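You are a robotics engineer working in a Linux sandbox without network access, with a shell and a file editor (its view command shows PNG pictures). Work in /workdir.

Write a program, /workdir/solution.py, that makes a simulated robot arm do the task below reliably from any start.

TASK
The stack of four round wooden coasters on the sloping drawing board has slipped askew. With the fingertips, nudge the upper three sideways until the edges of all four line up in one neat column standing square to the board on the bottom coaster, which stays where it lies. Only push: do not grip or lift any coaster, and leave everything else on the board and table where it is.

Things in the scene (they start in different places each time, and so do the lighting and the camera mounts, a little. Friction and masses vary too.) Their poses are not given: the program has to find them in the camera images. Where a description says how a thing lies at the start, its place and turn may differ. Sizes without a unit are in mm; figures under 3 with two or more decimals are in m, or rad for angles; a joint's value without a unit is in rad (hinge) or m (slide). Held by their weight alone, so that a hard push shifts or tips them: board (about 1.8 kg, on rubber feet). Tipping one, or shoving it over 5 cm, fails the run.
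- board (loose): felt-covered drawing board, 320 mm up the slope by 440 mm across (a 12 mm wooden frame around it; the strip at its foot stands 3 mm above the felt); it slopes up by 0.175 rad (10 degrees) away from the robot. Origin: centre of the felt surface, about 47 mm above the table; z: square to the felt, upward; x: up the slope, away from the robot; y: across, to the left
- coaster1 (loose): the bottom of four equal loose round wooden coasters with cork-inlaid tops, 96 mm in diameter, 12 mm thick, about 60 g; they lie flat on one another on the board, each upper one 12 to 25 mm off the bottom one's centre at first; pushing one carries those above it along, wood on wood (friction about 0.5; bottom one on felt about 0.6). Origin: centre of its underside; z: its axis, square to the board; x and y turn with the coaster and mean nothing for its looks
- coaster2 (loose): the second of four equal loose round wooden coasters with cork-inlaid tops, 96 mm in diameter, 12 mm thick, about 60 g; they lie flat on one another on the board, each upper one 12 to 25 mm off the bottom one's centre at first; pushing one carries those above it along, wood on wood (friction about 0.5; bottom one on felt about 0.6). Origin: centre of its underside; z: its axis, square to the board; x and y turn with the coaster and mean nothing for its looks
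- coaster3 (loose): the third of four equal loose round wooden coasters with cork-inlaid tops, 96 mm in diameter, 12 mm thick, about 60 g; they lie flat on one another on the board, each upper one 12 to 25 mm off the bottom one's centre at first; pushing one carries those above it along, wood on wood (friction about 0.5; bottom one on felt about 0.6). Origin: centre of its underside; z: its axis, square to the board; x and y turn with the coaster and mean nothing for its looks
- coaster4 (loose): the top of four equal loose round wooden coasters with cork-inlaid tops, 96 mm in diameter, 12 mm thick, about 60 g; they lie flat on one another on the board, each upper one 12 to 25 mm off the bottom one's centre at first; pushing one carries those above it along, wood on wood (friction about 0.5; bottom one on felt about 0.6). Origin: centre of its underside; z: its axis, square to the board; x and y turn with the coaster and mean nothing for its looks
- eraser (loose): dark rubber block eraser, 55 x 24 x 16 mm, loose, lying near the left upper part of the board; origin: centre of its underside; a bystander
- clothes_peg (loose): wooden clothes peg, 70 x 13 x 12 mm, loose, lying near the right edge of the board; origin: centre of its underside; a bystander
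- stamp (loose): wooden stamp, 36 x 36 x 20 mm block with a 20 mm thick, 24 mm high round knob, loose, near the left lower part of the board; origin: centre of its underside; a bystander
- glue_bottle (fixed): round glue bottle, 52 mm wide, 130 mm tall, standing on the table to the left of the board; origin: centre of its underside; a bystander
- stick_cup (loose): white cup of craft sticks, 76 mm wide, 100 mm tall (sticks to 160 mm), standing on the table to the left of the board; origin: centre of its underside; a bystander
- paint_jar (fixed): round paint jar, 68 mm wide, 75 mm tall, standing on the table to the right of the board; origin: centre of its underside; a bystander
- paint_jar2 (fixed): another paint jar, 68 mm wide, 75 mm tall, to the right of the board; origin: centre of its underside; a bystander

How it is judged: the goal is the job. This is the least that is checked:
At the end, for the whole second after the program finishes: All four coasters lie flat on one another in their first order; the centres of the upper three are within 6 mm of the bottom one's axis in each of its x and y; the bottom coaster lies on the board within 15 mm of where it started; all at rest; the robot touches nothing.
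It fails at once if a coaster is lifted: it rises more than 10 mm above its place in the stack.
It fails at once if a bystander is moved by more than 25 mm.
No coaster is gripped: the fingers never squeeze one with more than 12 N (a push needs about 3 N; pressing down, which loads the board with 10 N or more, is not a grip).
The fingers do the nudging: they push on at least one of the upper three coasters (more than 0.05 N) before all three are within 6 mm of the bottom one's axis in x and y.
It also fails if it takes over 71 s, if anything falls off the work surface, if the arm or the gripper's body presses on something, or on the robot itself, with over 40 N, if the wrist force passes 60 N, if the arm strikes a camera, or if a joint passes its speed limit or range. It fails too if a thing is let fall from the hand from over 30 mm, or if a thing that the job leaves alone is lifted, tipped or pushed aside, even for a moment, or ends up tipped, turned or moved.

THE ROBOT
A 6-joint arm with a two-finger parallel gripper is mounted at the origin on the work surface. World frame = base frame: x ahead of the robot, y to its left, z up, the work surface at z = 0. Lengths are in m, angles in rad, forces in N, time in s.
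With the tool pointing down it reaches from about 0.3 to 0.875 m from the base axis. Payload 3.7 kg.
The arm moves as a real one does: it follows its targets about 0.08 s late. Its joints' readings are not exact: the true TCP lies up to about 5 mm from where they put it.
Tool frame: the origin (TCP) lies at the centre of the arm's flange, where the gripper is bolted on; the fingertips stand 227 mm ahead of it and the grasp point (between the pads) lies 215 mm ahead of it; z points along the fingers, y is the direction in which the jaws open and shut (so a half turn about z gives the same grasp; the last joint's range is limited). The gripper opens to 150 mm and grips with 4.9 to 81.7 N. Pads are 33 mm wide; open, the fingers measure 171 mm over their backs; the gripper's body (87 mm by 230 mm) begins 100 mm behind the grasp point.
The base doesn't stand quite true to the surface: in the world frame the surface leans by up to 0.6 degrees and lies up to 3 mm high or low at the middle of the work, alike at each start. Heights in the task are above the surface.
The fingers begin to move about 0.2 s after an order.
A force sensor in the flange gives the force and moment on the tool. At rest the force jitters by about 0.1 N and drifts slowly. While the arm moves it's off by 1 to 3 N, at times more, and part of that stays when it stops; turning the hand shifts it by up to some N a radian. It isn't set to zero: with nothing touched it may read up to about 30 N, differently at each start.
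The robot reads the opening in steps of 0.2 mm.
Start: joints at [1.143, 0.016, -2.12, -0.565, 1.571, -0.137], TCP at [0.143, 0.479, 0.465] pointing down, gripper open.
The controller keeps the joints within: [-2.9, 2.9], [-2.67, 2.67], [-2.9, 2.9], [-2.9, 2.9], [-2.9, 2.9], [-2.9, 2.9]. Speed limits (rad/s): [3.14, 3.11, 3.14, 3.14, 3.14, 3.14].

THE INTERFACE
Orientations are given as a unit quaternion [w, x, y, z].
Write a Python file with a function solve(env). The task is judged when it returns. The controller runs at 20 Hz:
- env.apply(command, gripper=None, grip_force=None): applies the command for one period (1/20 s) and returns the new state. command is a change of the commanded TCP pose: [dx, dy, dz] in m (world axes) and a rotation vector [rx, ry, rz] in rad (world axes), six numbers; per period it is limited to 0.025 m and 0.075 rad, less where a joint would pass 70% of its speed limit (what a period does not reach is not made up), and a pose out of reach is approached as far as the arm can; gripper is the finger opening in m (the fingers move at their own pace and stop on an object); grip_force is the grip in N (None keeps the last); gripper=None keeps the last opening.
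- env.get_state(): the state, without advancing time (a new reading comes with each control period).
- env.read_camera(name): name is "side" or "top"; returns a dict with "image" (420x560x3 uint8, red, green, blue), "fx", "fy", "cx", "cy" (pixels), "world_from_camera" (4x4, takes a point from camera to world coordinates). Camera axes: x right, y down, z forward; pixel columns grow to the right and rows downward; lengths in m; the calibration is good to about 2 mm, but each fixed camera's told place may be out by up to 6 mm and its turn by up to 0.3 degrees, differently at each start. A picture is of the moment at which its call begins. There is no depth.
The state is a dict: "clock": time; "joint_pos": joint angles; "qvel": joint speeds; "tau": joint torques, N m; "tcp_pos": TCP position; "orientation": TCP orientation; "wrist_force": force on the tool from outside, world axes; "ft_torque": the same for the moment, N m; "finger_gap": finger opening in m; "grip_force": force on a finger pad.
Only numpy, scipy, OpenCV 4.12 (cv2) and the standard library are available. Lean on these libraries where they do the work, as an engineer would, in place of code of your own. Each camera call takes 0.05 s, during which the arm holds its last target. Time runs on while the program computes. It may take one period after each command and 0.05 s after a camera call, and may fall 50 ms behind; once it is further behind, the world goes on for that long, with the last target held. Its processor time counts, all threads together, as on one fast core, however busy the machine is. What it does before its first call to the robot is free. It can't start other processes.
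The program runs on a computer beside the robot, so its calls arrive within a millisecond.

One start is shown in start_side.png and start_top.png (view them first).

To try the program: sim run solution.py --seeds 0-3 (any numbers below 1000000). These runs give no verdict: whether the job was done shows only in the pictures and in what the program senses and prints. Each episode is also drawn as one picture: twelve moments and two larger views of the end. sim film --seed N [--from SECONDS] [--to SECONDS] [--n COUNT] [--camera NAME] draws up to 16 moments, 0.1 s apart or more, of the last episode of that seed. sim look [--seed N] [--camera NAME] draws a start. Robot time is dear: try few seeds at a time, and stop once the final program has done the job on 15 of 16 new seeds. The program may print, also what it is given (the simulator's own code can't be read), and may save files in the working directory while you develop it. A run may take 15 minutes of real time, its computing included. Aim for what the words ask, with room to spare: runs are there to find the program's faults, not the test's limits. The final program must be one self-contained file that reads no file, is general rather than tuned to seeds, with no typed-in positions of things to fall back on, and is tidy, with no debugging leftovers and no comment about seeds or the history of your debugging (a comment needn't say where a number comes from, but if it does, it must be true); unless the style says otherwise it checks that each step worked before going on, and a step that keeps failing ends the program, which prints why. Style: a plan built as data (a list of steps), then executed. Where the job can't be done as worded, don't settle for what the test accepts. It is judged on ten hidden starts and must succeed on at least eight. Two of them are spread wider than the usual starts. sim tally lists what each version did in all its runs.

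View /workdir/start_side.png

View /workdir/start_top.png

```bash
cd /workdir; ls -la; sim --help; sim run --help; sim look --help; nproc; python3 -c "import matplotlib; print('mpl')"
```

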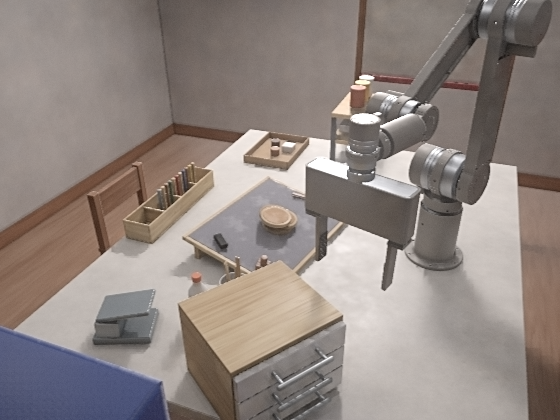

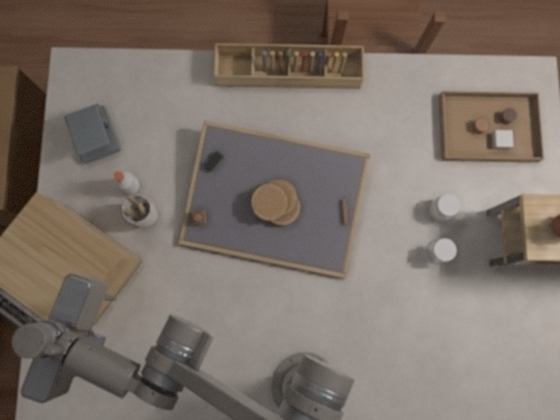

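```text
total 588
drwxr-xr-x  3 agent agent   4096 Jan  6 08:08 .
drwxr-xr-x 23 root  root    4096 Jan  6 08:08 ..
drwxr-xr-x  2 agent agent   4096 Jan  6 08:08 pics
-rw-r--r--  1 agent agent 309501 Jan  1  1970 start_side.png
-rw-r--r--  1 agent agent 276078 Jan  1  1970 start_top.png
usage: sim [-h] {run,look,film,tally} ...

positional arguments:
  {run,look,film,tally}

options:
  -h, --help            show this help message and exit
usage: sim run [-h] [--seeds SEEDS] [--film] program

positional arguments:
  program

options:
  -h, --help     show this help message and exit
  --seeds SEEDS
  --film
usage: sim look [-h] [--seed SEED] [--camera CAMERA]

options:
  -h, --help       show this help message and exit
  --seed SEED
  --camera CAMERA
4
Traceback (most recent call last):
  File "<string>", line 1, in <module>
    import matplotlib; print('mpl')
    ^^^^^^^^^^^^^^^^^
ModuleNotFoundError: No module named 'matplotlib'
```

```bash
cd /workdir; mkdir -p data; cat > grab.py <<'E'
import numpy as np, pickle, time, glob
def solve(env):
    s=env.get_state(); print(s)
    d={n:[env.read_camera(n) for _ in range(3)] for n in ('side','top')}
    for n in d: print(n,{k:v for k,v in d[n][0].items() if k!='image'})
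    pickle.dump(d,open('data/g%d.pkl'%len(glob.glob('data/g*.pkl')),'wb'))
E
sim run grab.py --seeds 0; sim look --seed 1; ls -R . ; sim film --help; sim tally
```

```text
seed 0: ran (1.6 s)
  peaks (forces smoothed over 0.04 s; joint_speed as a share of its limit): {'wrist_N': 0.02, 'joint_speed': 0.0}
  printed:
    {'clock': 0.0, 'joint_pos': array([ 1.14319671,  0.01616541, -2.12046443, -0.56427642,  1.57080153,
           -0.13680352]), 'qvel': array([ 0.00117938, -0.00261847, -0.00207363, -0.00090042, -0.00162898,
           -0.00013329]), 'tau': array([ 1.08894312e-01, -2.11701784e+01,  1.67196097e+01, -4.78572892e+00,
           -9.88635988e-03,  1.11805825e-02]), 'tcp_pos': array([0.1432525 , 0.47882979, 0.46478011]), 'orientation': array([ 3.73158468e-04,  8.02095446e-01,  5.97195352e-01, -6.83296072e-04]), 'wrist_force': array([ 2.50162114,  4.16335793, -6.93249471]), 'ft_torque': array([ 0.10498027, -0.14141058, -0.04558866]), 'grip_force': 0.0, 'finger_gap': 0.149919}
    side {'fx': 495.78441665107965, 'fy': 495.78441665107965, 'cx': 279.8837624883205, 'cy': 206.63729538403445, 'world_from_camera': array([[-0.92016232, -0.2082874 ,  0.33153834, -0.02941489],
           [-0.39145319,  0.47186599, -0.79000436,  1.28491157],
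           [ 0.00810629, -0.85671398, -0.51572807,  0.87344313],
           [ 0.        ,  0.        ,  0.        ,  1.        ]])}
    top {'fx': 531.6953295578292, 'fy': 531.6953295578292, 'cx': 281.1559789990384, 'cy': 207.98113632710204, 'world_from_camera': array([[-0.02311417, -0.97860998,  0.20442175,  0.20138423],
           [-0.99968726,  0.02457723,  0.00462077,  0.05447345],
           [-0.00954606, -0.20425101, -0.978872  ,  1.42947782],
           [ 0.        ,  0.        ,  0.        ,  1.        ]])}
1 run
picture: /workdir/pics/look_1.png
.:
data
grab.py
pics
start_side.png
start_top.png

./data:
g0.pkl

./pics:
look_1.png
usage: sim film [-h] [--seed SEED] [--from START] [--to STOP] [--n N]
                [--camera CAMERA]

options:
  -h, --help       show this help message and exit
  --seed SEED
  --from START
  --to STOP
  --n N
  --camera CAMERA
version 1, grab.py: 1 runs, on seeds 0; peak wrist force 0 N, highest fall 0 mm, largest shift of a thing to be left alone 0 mm
The program as it stands hasn't run.
```

```bash
cd /workdir; sim run grab.py --seeds 1-7 | grep -A12 -E "^seed" | grep -E "seed|side|top"; cat > v.py <<'E'
import pickle,cv2,numpy as np
rows=[]
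def proj(c,p):
    T=np.linalg.inv(c['world_from_camera']);q=T[:3,:3]@p+T[:3,3];return int(c['fx']*q[0]/q[2]+c['cx']),int(c['fy']*q[1]/q[2]+c['cy'])
for n in('top','side'):
  ims=[]
  for i in range(8):
    d=pickle.load(open(f'data/g{i}.pkl','rb'));ims.append(d[n][0]['image'])
  cv2.imwrite(f'pics/all_{n}.png',np.vstack([np.hstack(ims[0:3]),np.hstack(ims[3:6]),np.hstack(ims[6:8]+ims[:1])])[...,::-1])
E
python3 v.py
```

View /workdir/pics/all_top.png

View /workdir/pics/all_side.png

```text
seed 1: ran (1.6 s)
    side {'fx': 495.78441665107965, 'fy': 495.78441665107965, 'cx': 279.8837624883205, 'cy': 206.63729538403445, 'world_from_camera': array([[-0.92921408, -0.17037558,  0.32792279, -0.0299324 ],
    top {'fx': 531.6953295578292, 'fy': 531.6953295578292, 'cx': 281.1559789990384, 'cy': 207.98113632710204, 'world_from_camera': array([[-0.03749864, -0.97679651,  0.21086116,  0.18375572],
seed 2: ran (1.6 s)
    side {'fx': 495.78441665107965, 'fy': 495.78441665107965, 'cx': 279.8837624883205, 'cy': 206.63729538403445, 'world_from_camera': array([[-0.9201605 , -0.20057102,  0.33626763, -0.03378559],
    top {'fx': 531.6953295578292, 'fy': 531.6953295578292, 'cx': 281.1559789990384, 'cy': 207.98113632710204, 'world_from_camera': array([[-0.08943954, -0.97405889,  0.20786978,  0.19515367],
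seed 3: ran (1.6 s)
    side {'fx': 495.78441665107965, 'fy': 495.78441665107965, 'cx': 279.8837624883205, 'cy': 206.63729538403445, 'world_from_camera': array([[-0.92364786, -0.19107305,  0.33221335, -0.04987266],
    top {'fx': 531.6953295578292, 'fy': 531.6953295578292, 'cx': 281.1559789990384, 'cy': 207.98113632710204, 'world_from_camera': array([[ 0.02311212, -0.98293098,  0.18251717,  0.20817822],
seed 4: ran (1.6 s)
    side {'fx': 495.78441665107965, 'fy': 495.78441665107965, 'cx': 279.8837624883205, 'cy': 206.63729538403445, 'world_from_camera': array([[-0.93193223, -0.18978246,  0.30900636, -0.01438352],
    top {'fx': 531.6953295578292, 'fy': 531.6953295578292, 'cx': 281.1559789990384, 'cy': 207.98113632710204, 'world_from_camera': array([[ 0.07816462, -0.97422984,  0.21158098,  0.18479233],
seed 5: ran (1.6 s)
    side {'fx': 495.78441665107965, 'fy': 495.78441665107965, 'cx': 279.8837624883205, 'cy': 206.63729538403445, 'world_from_camera': array([[-0.92705044, -0.1645937 ,  0.33687743, -0.0469386 ],
    top {'fx': 531.6953295578292, 'fy': 531.6953295578292, 'cx': 281.1559789990384, 'cy': 207.98113632710204, 'world_from_camera': array([[-0.01605629, -0.97941523,  0.20121633,  0.19376061],
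seed 6: ran (1.6 s)
    side {'fx': 495.78441665107965, 'fy': 495.78441665107965, 'cx': 279.8837624883205, 'cy': 206.63729538403445, 'world_from_camera': array([[-0.9244319 , -0.20328196,  0.32264858, -0.02934007],
    top {'fx': 531.6953295578292, 'fy': 531.6953295578292, 'cx': 281.1559789990384, 'cy': 207.98113632710204, 'world_from_camera': array([[ 0.0125784 , -0.98139706,  0.1915766 ,  0.2209133 ],
seed 7: ran (1.6 s)
    side {'fx': 495.78441665107965, 'fy': 495.78441665107965, 'cx': 279.8837624883205, 'cy': 206.63729538403445, 'world_from_camera': array([[-0.92586548, -0.17501849,  0.33487556, -0.04797428],
    top {'fx': 531.6953295578292, 'fy': 531.6953295578292, 'cx': 281.1559789990384, 'cy': 207.98113632710204, 'world_from_camera': array([[ 9.83601409e-02, -9.71569394e-01,  2.15355972e-01,
```

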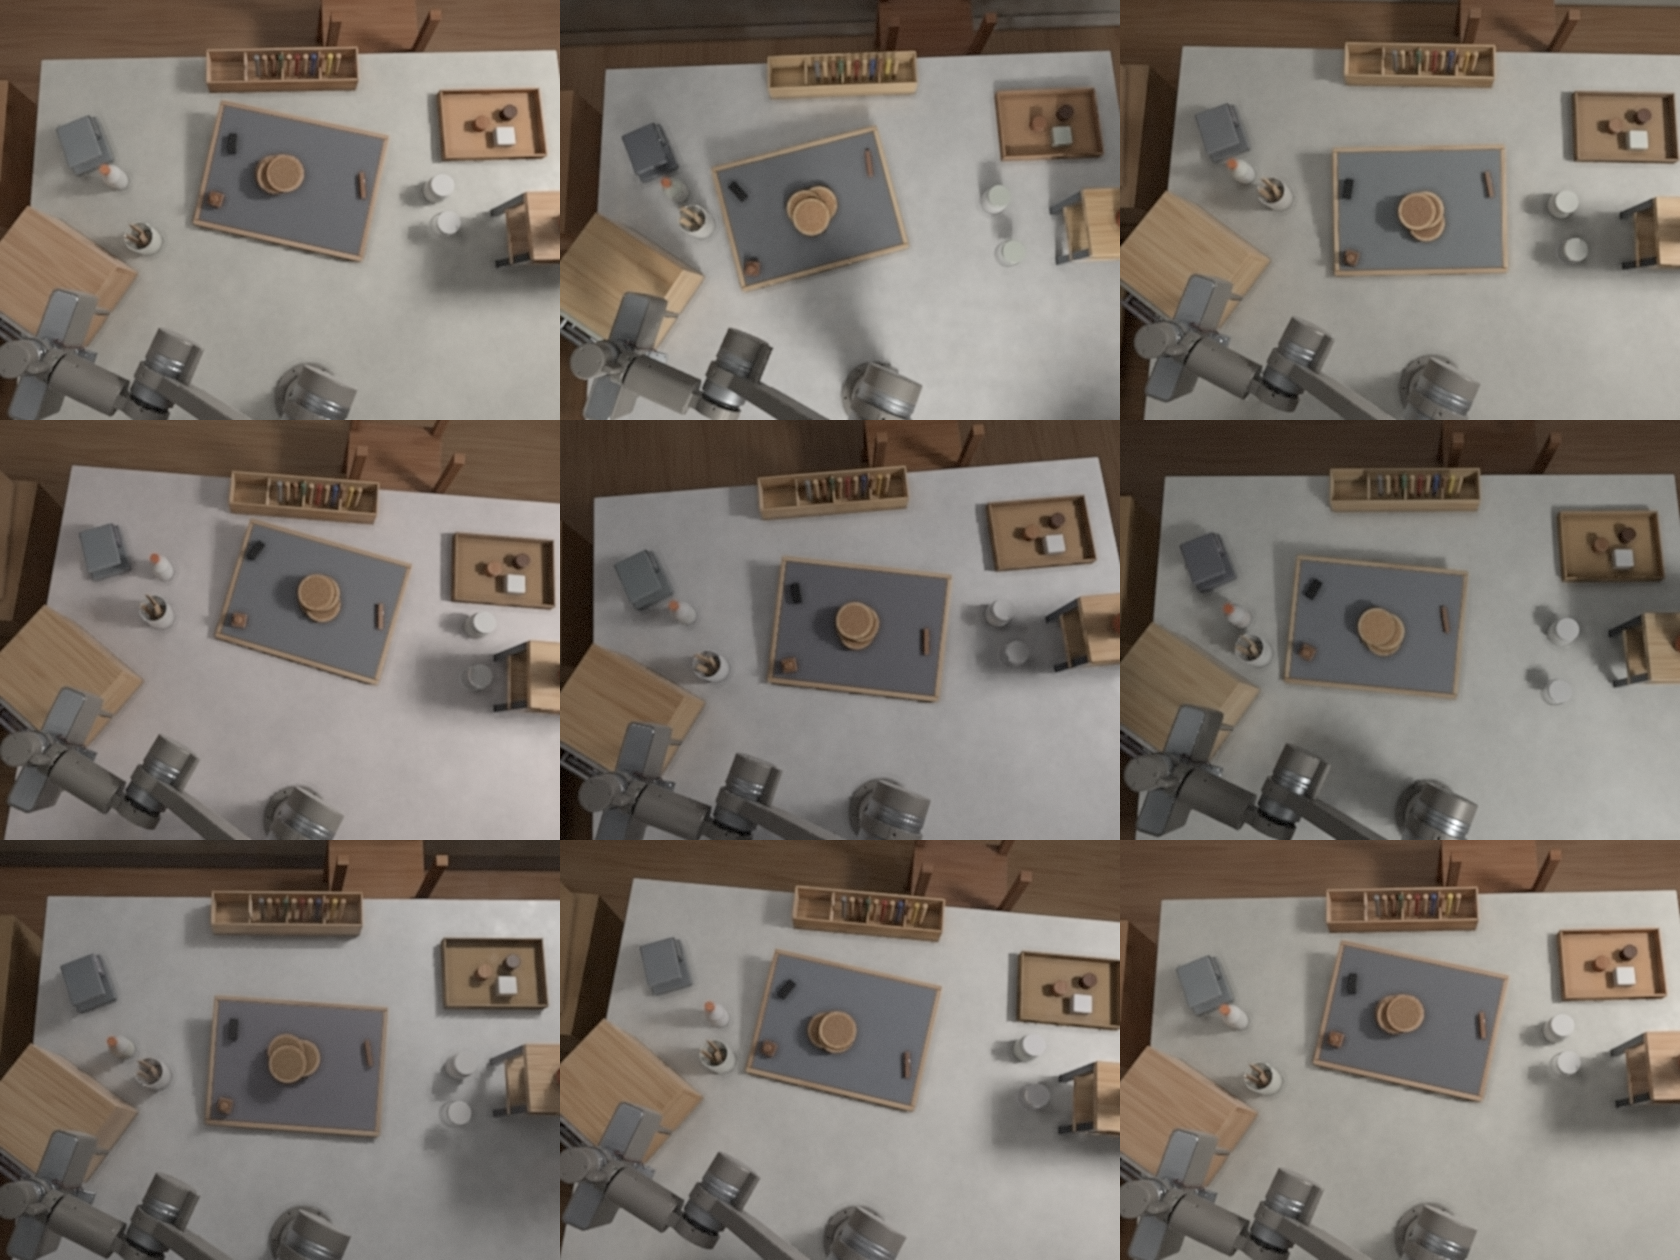

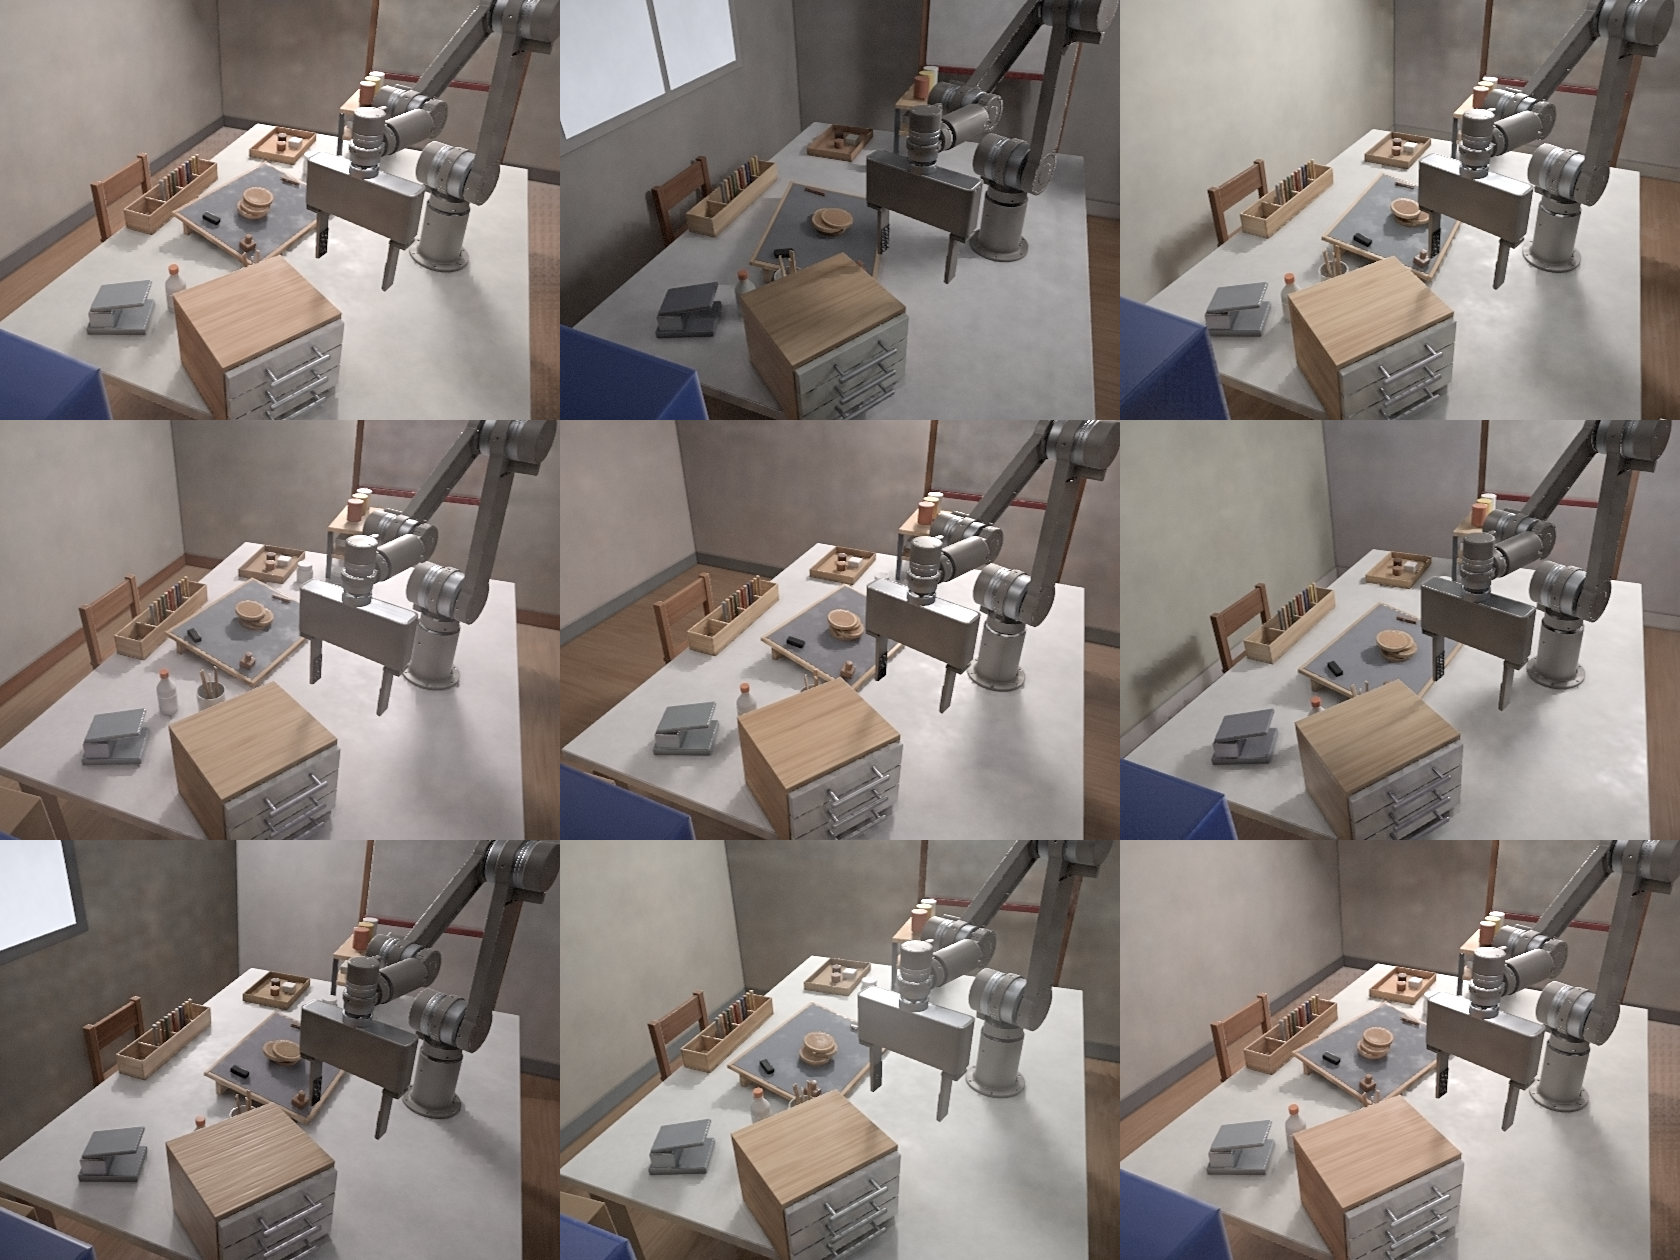

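```bash
cd /workdir; cat > v.py <<'E'
import pickle,cv2,numpy as np
ct=[(281,174),(252,210),(301,215),(320,176),(297,205),(260,211),(293,218),(273,191)]
cs=[(255,203),(272,221),(289,214),(254,194),(286,206),(277,226),(283,212),(258,208)]
R=[]
for n,cc in(('top',ct),('side',cs)):
  ims=[]
  for i in range(8):
    d=pickle.load(open(f'data/g{i}.pkl','rb'));im=d[n][0]['image'];x,y=cc[i]
    print(np.std(im.astype(float)-d[n][1]['image']))
    ims.append(cv2.resize(im[y-35:y+35,x-35:x+35],None,fx=6,fy=6,interpolation=cv2.INTER_CUBIC))
  R.append((np.hstack(ims[:4]),np.hstack(ims[4:])))
cv2.imwrite('pics/z.png',np.vstack([R[0][0],R[1][0],R[0][1],R[1][1]])[...,::-1])
d=pickle.load(open(f'data/g3.pkl','rb'));im=d['side'][0]['image']
cv2.imwrite('pics/f.png',cv2.resize(im[150:310,280:440],None,fx=6,fy=6,interpolation=cv2.INTER_CUBIC)[...,::-1])
E
python3 v.py
```

View /workdir/pics/z.png

View /workdir/pics/f.png

```text
2.0506304262652097
2.229563746271043
2.2220280587034376
2.212494095816393
2.5199318413545972
2.522179572008681
2.427594049238928
2.2094994976966453
2.3510927973925533
2.8432150438814956
2.397497673338674
2.2855138768534924
2.4770004961167253
2.4019402773015153
2.5865363287282843
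2.2351535954457713
```

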